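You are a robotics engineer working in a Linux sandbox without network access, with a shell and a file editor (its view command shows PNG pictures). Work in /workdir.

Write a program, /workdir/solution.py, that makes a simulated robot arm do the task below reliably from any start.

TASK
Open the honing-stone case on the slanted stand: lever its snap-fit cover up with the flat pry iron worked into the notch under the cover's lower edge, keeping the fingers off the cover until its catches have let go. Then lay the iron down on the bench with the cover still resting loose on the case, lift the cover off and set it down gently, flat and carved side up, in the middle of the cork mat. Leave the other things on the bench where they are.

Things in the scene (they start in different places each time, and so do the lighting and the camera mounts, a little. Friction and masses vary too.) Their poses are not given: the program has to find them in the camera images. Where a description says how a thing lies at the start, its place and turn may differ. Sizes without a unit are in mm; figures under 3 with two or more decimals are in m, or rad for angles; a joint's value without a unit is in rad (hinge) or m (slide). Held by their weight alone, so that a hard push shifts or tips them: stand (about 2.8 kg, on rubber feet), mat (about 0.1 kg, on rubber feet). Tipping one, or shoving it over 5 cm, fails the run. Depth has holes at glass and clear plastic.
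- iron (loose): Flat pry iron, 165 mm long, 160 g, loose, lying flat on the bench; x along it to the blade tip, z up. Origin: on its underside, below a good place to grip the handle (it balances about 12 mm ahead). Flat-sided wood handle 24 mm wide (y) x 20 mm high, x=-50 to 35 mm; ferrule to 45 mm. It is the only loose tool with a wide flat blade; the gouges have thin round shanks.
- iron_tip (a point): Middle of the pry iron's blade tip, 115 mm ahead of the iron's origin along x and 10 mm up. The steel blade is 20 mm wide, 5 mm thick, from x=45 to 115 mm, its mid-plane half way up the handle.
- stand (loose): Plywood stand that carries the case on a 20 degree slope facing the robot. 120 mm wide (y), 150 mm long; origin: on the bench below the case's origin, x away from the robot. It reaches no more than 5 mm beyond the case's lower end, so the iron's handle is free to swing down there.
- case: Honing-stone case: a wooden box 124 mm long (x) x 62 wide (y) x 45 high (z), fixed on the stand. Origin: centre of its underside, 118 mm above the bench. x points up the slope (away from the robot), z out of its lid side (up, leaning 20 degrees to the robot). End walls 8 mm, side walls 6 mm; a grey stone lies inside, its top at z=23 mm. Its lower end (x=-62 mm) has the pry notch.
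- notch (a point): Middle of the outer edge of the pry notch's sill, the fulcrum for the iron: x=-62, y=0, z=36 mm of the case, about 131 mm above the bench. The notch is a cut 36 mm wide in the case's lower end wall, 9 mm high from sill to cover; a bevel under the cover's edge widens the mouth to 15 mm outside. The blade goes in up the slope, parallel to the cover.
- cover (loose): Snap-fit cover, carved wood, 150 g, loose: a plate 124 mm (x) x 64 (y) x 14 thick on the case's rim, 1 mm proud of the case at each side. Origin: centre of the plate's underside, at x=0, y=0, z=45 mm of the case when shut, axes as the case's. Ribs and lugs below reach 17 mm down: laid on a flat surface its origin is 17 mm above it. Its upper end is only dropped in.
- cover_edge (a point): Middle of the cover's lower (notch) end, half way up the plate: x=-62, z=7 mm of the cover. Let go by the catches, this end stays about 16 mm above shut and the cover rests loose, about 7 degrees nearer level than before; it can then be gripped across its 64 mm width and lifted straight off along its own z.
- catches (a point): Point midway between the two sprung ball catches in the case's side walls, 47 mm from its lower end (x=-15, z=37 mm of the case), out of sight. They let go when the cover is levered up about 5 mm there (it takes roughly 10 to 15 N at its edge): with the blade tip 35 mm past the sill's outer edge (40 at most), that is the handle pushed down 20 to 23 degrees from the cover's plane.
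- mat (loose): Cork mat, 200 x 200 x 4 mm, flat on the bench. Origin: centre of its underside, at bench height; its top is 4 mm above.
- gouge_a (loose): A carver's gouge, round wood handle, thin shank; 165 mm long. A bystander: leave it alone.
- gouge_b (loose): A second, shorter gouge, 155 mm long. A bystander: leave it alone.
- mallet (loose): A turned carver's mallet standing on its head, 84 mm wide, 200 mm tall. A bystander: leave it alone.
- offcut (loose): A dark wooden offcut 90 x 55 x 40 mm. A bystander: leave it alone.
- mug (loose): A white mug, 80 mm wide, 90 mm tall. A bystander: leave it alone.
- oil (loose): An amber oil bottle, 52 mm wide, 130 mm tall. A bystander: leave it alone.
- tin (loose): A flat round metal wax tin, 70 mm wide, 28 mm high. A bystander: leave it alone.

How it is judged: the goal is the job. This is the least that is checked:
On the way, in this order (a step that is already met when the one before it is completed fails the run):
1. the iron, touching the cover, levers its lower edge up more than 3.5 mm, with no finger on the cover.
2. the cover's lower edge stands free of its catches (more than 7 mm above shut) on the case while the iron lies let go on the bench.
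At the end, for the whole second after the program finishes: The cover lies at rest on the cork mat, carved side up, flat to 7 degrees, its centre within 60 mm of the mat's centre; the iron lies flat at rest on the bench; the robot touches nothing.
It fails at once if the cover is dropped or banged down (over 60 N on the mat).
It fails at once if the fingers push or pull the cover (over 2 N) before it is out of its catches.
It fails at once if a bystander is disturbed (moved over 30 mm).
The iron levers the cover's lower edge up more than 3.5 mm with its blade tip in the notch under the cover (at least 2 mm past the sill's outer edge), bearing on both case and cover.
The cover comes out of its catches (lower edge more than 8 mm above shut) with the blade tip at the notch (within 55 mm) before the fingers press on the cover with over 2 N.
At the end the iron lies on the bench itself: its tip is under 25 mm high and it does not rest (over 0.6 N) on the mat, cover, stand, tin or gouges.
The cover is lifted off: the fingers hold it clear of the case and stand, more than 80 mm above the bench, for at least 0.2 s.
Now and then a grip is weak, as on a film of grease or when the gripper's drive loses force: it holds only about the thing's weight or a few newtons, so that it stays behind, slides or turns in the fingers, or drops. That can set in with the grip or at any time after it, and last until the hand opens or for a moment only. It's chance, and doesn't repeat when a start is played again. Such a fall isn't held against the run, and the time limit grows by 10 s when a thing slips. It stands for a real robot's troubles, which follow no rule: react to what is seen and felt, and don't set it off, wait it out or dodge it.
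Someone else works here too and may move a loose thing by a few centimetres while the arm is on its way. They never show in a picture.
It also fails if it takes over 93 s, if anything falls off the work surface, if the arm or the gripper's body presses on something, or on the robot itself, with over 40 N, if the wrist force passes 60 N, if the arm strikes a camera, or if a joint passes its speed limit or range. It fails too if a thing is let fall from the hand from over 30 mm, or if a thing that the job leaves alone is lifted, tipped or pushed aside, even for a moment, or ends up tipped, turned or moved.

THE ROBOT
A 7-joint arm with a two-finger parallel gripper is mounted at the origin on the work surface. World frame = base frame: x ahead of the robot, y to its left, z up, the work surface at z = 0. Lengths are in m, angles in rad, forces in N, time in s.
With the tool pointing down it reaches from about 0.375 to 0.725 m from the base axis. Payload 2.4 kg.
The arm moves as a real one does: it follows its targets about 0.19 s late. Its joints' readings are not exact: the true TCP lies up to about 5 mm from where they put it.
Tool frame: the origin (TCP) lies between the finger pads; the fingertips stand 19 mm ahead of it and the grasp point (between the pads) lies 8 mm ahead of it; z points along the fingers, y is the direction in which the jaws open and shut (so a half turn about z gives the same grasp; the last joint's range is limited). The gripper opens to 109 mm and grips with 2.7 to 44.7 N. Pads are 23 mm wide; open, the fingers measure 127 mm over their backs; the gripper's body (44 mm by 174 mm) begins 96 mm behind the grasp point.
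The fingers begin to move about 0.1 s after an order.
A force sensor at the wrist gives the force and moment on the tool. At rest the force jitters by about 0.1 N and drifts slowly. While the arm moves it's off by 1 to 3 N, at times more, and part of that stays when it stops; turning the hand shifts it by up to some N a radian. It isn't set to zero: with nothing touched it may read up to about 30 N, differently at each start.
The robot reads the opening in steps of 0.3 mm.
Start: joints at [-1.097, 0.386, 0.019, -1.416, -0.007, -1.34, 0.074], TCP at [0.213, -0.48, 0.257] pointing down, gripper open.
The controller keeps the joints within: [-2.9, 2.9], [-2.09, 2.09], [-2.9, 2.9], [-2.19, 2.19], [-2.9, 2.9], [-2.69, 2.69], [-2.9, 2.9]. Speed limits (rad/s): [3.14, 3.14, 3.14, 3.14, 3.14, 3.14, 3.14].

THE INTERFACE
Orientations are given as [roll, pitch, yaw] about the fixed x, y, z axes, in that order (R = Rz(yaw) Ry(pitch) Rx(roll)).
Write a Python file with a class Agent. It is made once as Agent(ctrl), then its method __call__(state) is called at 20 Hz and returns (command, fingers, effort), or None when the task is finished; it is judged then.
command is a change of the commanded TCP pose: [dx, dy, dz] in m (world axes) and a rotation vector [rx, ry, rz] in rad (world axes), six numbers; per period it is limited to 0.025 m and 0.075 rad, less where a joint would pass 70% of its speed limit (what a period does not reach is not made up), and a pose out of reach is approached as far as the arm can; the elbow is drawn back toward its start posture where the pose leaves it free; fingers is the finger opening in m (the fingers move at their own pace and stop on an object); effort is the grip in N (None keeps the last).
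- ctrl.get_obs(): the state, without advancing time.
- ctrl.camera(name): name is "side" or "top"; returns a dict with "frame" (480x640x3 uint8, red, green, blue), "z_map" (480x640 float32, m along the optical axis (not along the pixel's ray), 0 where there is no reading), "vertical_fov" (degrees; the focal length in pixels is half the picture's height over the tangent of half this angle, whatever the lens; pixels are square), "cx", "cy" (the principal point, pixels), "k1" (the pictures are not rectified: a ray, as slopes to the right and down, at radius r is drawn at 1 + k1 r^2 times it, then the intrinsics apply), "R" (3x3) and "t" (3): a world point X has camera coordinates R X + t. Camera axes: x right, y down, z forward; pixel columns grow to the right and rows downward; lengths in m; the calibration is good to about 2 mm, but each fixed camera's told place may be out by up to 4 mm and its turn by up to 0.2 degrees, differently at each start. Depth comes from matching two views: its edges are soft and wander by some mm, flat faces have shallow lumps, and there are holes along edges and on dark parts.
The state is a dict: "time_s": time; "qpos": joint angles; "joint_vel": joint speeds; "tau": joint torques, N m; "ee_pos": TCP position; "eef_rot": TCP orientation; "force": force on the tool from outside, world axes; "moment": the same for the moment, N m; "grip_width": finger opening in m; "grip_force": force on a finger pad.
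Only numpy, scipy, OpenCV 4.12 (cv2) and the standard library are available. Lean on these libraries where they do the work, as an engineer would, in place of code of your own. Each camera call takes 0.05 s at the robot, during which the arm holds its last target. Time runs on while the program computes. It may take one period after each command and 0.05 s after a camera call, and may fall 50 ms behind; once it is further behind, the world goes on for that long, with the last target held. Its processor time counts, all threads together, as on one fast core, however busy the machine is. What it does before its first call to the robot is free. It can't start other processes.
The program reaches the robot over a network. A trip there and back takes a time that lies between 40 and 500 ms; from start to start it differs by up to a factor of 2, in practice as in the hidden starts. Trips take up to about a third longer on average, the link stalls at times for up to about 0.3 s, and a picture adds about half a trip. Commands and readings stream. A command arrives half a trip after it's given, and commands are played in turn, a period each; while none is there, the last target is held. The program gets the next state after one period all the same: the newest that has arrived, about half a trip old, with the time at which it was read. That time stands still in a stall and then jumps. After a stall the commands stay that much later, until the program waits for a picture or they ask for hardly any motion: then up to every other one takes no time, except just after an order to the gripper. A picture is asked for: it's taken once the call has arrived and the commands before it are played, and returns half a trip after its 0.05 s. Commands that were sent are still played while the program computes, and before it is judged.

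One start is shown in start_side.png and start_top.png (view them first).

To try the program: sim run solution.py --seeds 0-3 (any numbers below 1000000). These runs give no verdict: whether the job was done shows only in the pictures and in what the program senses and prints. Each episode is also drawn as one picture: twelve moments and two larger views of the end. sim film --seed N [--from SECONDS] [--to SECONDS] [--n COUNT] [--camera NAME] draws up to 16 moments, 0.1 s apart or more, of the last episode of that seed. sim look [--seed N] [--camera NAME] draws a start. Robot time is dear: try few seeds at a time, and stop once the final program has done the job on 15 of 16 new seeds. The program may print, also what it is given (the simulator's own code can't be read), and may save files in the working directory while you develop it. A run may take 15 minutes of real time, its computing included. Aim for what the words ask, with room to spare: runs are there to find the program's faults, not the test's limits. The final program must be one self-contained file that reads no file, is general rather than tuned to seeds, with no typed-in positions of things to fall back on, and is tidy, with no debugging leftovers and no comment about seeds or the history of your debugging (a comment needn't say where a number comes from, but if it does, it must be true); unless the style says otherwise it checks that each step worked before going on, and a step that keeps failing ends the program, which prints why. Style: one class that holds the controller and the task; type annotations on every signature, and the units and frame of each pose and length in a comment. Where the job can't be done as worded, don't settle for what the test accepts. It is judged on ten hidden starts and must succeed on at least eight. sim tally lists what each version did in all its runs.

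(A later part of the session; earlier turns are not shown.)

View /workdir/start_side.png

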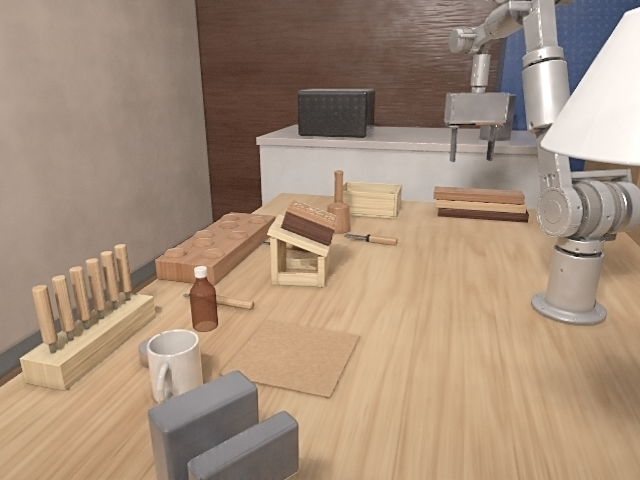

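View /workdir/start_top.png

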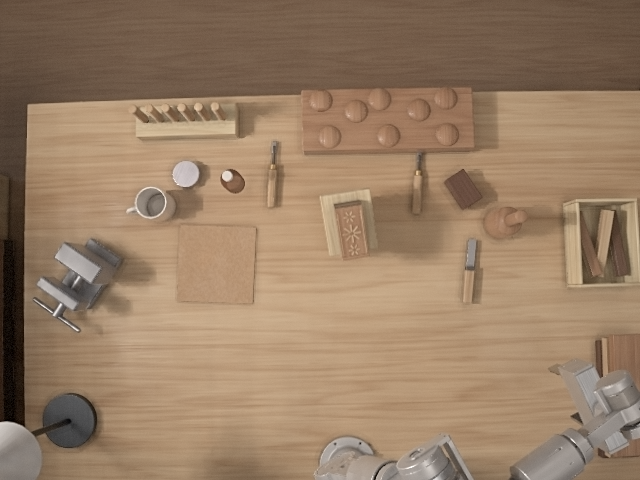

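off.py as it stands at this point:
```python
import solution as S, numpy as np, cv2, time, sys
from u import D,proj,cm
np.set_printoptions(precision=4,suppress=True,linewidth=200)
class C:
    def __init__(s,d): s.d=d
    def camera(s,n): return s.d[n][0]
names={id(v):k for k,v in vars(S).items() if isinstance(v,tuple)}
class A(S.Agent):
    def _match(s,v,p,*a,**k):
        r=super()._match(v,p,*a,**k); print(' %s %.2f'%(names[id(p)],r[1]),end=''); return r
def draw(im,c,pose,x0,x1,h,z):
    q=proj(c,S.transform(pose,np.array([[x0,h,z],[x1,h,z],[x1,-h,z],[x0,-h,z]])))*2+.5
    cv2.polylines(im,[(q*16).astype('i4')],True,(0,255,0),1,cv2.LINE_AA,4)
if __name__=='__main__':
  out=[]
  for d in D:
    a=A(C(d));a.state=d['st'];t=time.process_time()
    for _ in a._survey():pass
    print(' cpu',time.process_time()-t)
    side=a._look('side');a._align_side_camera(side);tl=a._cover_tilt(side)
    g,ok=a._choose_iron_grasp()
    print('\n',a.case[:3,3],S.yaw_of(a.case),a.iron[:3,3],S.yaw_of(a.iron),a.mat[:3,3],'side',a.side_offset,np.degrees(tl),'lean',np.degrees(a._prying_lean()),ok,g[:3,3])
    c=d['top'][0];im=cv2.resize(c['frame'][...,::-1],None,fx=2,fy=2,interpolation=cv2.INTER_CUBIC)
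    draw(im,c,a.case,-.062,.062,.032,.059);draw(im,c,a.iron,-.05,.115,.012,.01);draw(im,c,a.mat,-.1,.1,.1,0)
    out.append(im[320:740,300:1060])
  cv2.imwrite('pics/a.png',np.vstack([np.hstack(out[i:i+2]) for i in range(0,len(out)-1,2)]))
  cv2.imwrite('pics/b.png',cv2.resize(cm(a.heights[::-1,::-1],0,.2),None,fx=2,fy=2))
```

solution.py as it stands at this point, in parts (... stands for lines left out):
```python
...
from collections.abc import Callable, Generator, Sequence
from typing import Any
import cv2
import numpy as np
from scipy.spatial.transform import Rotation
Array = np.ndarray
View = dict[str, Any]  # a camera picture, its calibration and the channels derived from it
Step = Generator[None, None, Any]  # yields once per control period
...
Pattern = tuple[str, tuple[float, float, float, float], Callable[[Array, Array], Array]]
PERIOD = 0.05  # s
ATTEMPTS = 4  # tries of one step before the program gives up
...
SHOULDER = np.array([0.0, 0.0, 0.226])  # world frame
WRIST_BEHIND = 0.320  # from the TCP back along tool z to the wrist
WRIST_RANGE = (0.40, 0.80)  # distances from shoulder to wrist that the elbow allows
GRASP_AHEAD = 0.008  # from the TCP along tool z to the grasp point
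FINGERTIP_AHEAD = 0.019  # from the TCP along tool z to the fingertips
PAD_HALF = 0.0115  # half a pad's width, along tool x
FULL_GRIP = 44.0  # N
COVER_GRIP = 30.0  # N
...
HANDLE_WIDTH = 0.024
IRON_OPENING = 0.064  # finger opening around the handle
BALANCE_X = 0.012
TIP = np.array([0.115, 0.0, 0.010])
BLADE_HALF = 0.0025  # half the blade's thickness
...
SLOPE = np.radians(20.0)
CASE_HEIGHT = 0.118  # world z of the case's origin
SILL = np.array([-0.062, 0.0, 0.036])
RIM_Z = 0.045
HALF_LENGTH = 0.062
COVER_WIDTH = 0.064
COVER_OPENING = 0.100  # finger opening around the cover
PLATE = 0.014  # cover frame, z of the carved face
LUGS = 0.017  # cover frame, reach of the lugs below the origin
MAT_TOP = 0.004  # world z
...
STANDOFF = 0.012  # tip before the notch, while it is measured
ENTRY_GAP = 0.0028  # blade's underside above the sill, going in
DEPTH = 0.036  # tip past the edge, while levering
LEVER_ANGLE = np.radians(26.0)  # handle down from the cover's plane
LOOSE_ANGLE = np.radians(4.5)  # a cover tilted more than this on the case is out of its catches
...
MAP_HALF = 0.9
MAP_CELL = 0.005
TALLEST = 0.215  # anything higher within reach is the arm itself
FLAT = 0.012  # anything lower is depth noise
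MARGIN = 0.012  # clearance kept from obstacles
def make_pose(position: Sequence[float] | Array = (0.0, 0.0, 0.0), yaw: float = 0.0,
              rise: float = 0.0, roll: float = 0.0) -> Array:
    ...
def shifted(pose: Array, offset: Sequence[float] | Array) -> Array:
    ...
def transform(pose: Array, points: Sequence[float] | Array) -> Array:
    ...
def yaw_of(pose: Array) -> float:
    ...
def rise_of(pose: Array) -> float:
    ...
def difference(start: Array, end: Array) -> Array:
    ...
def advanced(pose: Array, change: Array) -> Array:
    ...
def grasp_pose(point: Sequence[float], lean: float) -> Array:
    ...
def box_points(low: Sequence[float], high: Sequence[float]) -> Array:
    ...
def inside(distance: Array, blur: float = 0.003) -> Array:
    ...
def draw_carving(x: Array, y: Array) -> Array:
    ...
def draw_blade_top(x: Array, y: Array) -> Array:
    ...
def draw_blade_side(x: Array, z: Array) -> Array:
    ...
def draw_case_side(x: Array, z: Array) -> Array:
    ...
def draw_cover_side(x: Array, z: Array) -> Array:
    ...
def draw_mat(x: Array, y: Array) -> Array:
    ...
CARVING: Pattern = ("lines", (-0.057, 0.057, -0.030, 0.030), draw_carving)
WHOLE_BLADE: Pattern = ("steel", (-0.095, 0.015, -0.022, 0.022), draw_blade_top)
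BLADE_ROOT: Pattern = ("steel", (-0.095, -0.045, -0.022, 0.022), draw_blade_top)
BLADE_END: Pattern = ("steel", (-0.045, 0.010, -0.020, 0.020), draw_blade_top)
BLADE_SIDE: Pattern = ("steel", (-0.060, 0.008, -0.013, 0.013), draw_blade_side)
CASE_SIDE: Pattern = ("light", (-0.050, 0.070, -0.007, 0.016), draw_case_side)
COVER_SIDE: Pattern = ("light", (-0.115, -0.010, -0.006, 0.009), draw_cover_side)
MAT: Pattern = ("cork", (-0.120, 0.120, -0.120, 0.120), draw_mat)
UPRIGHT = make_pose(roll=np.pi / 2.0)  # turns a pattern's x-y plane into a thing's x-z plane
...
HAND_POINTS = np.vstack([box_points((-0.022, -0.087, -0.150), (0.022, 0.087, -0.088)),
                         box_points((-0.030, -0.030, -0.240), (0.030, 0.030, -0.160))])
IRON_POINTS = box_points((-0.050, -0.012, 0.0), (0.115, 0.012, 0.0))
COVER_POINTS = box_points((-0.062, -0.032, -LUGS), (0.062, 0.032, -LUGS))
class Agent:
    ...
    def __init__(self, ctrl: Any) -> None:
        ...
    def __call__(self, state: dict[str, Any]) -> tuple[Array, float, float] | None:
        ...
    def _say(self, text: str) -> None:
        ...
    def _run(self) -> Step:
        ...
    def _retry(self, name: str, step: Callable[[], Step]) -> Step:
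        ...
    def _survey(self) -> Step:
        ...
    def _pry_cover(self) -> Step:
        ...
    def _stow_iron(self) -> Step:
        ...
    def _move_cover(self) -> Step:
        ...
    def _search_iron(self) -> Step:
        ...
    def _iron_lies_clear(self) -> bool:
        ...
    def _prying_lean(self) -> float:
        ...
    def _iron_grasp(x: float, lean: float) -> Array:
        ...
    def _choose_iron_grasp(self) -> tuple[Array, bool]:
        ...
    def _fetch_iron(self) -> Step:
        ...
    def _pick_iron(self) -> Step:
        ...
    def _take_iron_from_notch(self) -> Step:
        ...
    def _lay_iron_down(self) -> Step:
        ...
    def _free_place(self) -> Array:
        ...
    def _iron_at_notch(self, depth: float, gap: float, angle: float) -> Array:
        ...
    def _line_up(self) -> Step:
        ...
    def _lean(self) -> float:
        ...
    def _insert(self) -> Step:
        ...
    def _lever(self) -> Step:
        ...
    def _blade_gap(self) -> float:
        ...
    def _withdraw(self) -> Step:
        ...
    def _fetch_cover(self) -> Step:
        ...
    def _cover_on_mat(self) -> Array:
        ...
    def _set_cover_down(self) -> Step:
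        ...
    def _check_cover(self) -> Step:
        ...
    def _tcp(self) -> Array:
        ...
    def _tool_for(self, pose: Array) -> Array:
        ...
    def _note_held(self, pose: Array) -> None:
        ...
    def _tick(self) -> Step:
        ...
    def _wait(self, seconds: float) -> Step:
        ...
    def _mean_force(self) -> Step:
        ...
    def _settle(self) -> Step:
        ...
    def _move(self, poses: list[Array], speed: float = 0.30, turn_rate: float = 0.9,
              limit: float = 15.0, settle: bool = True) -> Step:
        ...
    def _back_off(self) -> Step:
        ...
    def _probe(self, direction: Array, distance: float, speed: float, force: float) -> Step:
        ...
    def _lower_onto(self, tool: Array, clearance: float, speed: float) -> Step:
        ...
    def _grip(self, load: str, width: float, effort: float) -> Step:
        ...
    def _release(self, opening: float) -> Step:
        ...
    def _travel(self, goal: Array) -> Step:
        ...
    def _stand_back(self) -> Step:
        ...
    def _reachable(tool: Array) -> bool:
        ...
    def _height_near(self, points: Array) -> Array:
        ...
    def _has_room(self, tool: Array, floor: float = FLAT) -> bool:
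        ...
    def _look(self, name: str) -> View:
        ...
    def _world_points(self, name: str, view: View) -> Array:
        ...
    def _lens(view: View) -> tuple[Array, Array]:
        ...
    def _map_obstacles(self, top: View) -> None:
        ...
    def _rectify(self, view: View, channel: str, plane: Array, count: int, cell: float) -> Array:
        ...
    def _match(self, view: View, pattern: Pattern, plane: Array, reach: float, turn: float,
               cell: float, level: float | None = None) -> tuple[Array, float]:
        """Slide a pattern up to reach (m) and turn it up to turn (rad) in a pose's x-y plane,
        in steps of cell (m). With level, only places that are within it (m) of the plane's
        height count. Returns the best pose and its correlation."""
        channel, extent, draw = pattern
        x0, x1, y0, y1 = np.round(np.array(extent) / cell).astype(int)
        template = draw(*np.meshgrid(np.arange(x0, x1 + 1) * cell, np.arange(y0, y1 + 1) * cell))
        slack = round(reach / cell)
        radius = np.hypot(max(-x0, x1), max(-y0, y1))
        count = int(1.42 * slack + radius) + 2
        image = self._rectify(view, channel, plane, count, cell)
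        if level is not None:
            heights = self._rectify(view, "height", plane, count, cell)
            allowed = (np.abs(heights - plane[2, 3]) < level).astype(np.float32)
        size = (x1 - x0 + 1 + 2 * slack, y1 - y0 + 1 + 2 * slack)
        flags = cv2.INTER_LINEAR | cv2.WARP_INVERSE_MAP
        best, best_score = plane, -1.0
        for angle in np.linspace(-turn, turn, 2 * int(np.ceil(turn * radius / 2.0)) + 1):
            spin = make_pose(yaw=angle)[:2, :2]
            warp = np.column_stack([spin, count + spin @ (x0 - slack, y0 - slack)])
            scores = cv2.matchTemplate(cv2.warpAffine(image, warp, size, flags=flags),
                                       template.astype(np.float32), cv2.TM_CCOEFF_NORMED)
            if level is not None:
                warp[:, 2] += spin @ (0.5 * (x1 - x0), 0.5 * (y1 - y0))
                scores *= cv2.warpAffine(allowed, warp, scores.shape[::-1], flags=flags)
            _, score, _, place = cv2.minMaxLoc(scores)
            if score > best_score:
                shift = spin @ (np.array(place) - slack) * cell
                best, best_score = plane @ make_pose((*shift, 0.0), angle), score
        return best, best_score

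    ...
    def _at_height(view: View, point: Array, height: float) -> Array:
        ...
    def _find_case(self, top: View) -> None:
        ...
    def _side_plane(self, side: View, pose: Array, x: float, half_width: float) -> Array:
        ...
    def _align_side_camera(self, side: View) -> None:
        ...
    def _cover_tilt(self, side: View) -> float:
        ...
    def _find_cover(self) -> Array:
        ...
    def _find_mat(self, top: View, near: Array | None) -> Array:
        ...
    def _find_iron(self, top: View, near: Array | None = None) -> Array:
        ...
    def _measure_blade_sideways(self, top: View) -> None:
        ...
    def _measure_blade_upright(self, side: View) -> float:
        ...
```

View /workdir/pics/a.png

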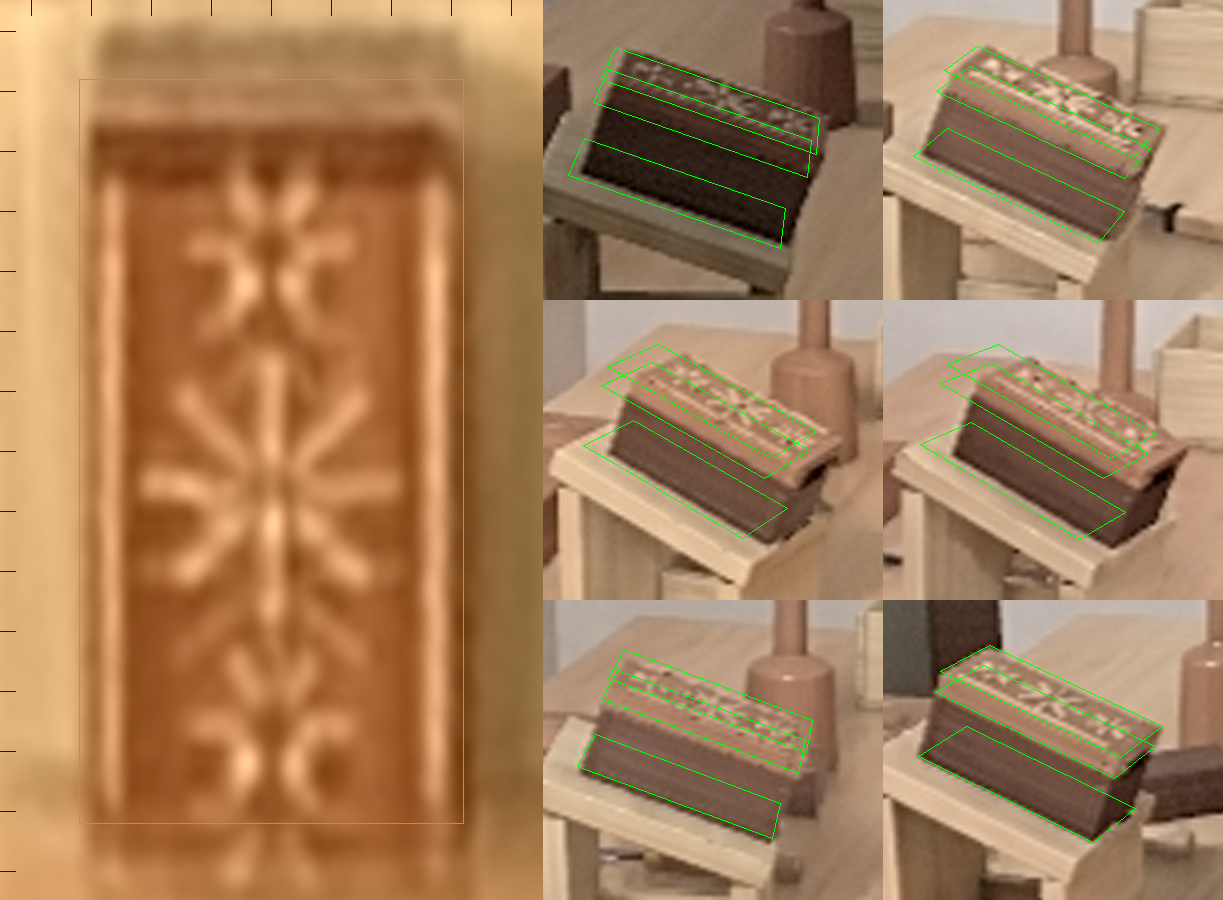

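```bash
cd /workdir; python3 - <<'E'
s=open('solution.py').read()
s=s.replace('''        best, best_score = plane, -1.0
''','''        # A faint chequer keeps featureless areas from correlating with anything.
        chequer = (np.indices(size[::-1]).sum(axis=0) % 2 * FAINT[channel]).astype(np.float32)
        best, best_score = plane, -1.0
''')
s=s.replace("cv2.warpAffine(image, warp, size, flags=flags),","cv2.warpAffine(image, warp, size, flags=flags) + chequer,")
s=s.replace('''
UPRIGHT =''','''FAINT = {"lines": 0.03, "steel": 0.12, "light": 3.0, "cork": 0.008}  # no real contrast, by channel

UPRIGHT =''')
open('solution.py','w').write(s)
E
python3 off.py; wc solution.py
```

View /workdir/pics/a.png

View /workdir/pics/b.png

```text
 CARVING 0.75 CARVING 0.80 CARVING 0.81 MAT 0.94 WHOLE_BLADE 0.94 WHOLE_BLADE 0.96 cpu 0.38153913500000003
 CASE_SIDE 0.99 CASE_SIDE 0.98 COVER_SIDE 0.87
 [0.5704 0.089  0.118 ] 0.19754922950980497 [0.5033 0.2696 0.    ] -0.07853981633974483 [ 0.3883 -0.2388  0.    ] side [-0.0003 -0.0001  0.0009] -0.32740445436047433 lean 29.999999999999996 True [0.016  0.     0.0222]
 CARVING 0.69 CARVING 0.80 CARVING 0.81 MAT 0.86 WHOLE_BLADE 0.95 WHOLE_BLADE 0.96 cpu 0.34528999800000015
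 CASE_SIDE 0.97 CASE_SIDE 0.97 COVER_SIDE 0.94
 [0.5784 0.0077 0.118 ] 0.0 [ 0.5051 -0.2478  0.    ] -0.27415926535897933 [0.409  0.2471 0.    ] side [0.0006 0.     0.0013] 0.16370222718023716 lean 29.999999999999996 True [0.016  0.     0.0222]
 CARVING 0.61 CARVING 0.67 CARVING 0.69 MAT 0.94 WHOLE_BLADE 0.94 WHOLE_BLADE 0.96 cpu 0.3108010940000001
 CASE_SIDE 0.98 CASE_SIDE 0.98 COVER_SIDE 0.98
 [ 0.6409 -0.0327  0.118 ] -0.1787544245418558 [ 0.4188 -0.3245  0.    ] -0.5497787143782139 [0.4614 0.3312 0.    ] side [ 0.0013 -0.0002 -0.0027] -0.327404454360468 lean 20.0 True [0.0147 0.     0.0218]
 CARVING 0.63 CARVING 0.72 CARVING 0.75 MAT 0.79 WHOLE_BLADE 0.95 WHOLE_BLADE 0.97 cpu 0.3756519329999999
 CASE_SIDE 0.98 CASE_SIDE 0.98 COVER_SIDE 0.98
 [ 0.6011 -0.0626  0.118 ] -0.21634996685979016 [ 0.4578 -0.3466  0.    ] -0.6668583470577034 [0.5063 0.2856 0.    ] side [-0.0048  0.0011 -0.0032] -0.32740445436047433 lean 26.0 True [0.0155 0.     0.0221]
 CARVING 0.65 CARVING 0.69 CARVING 0.71 MAT 0.78 WHOLE_BLADE 0.94 WHOLE_BLADE 0.97 cpu 0.3840215950000001
 CASE_SIDE 0.98 CASE_SIDE 0.98 COVER_SIDE 0.97
 [ 0.6352 -0.0142  0.118 ] 0.1881522666613698 [ 0.401  -0.2637  0.    ] -0.020000000000000004 [0.4775 0.2887 0.    ] side [ 0.0051  0.001  -0.0045] 0.163702227180234 lean 20.0 True [0.0147 0.     0.0218]
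 CARVING 0.69 CARVING 0.75 CARVING 0.77 MAT 0.84 WHOLE_BLADE 0.95 WHOLE_BLADE 0.96 cpu 0.35541952499999985
 CASE_SIDE 0.98 CASE_SIDE 0.98 COVER_SIDE 0.98
 [0.6811 0.0196 0.118 ] -0.1034293489151822 [ 0.4509 -0.3137  0.    ] -0.17561944901923446 [0.4517 0.3423 0.    ] side [ 0.0005 -0.0001 -0.0006] 0.163702227180234 lean 20.0 True [0.0147 0.     0.0218]
  986  5933 50652 solution.py
```

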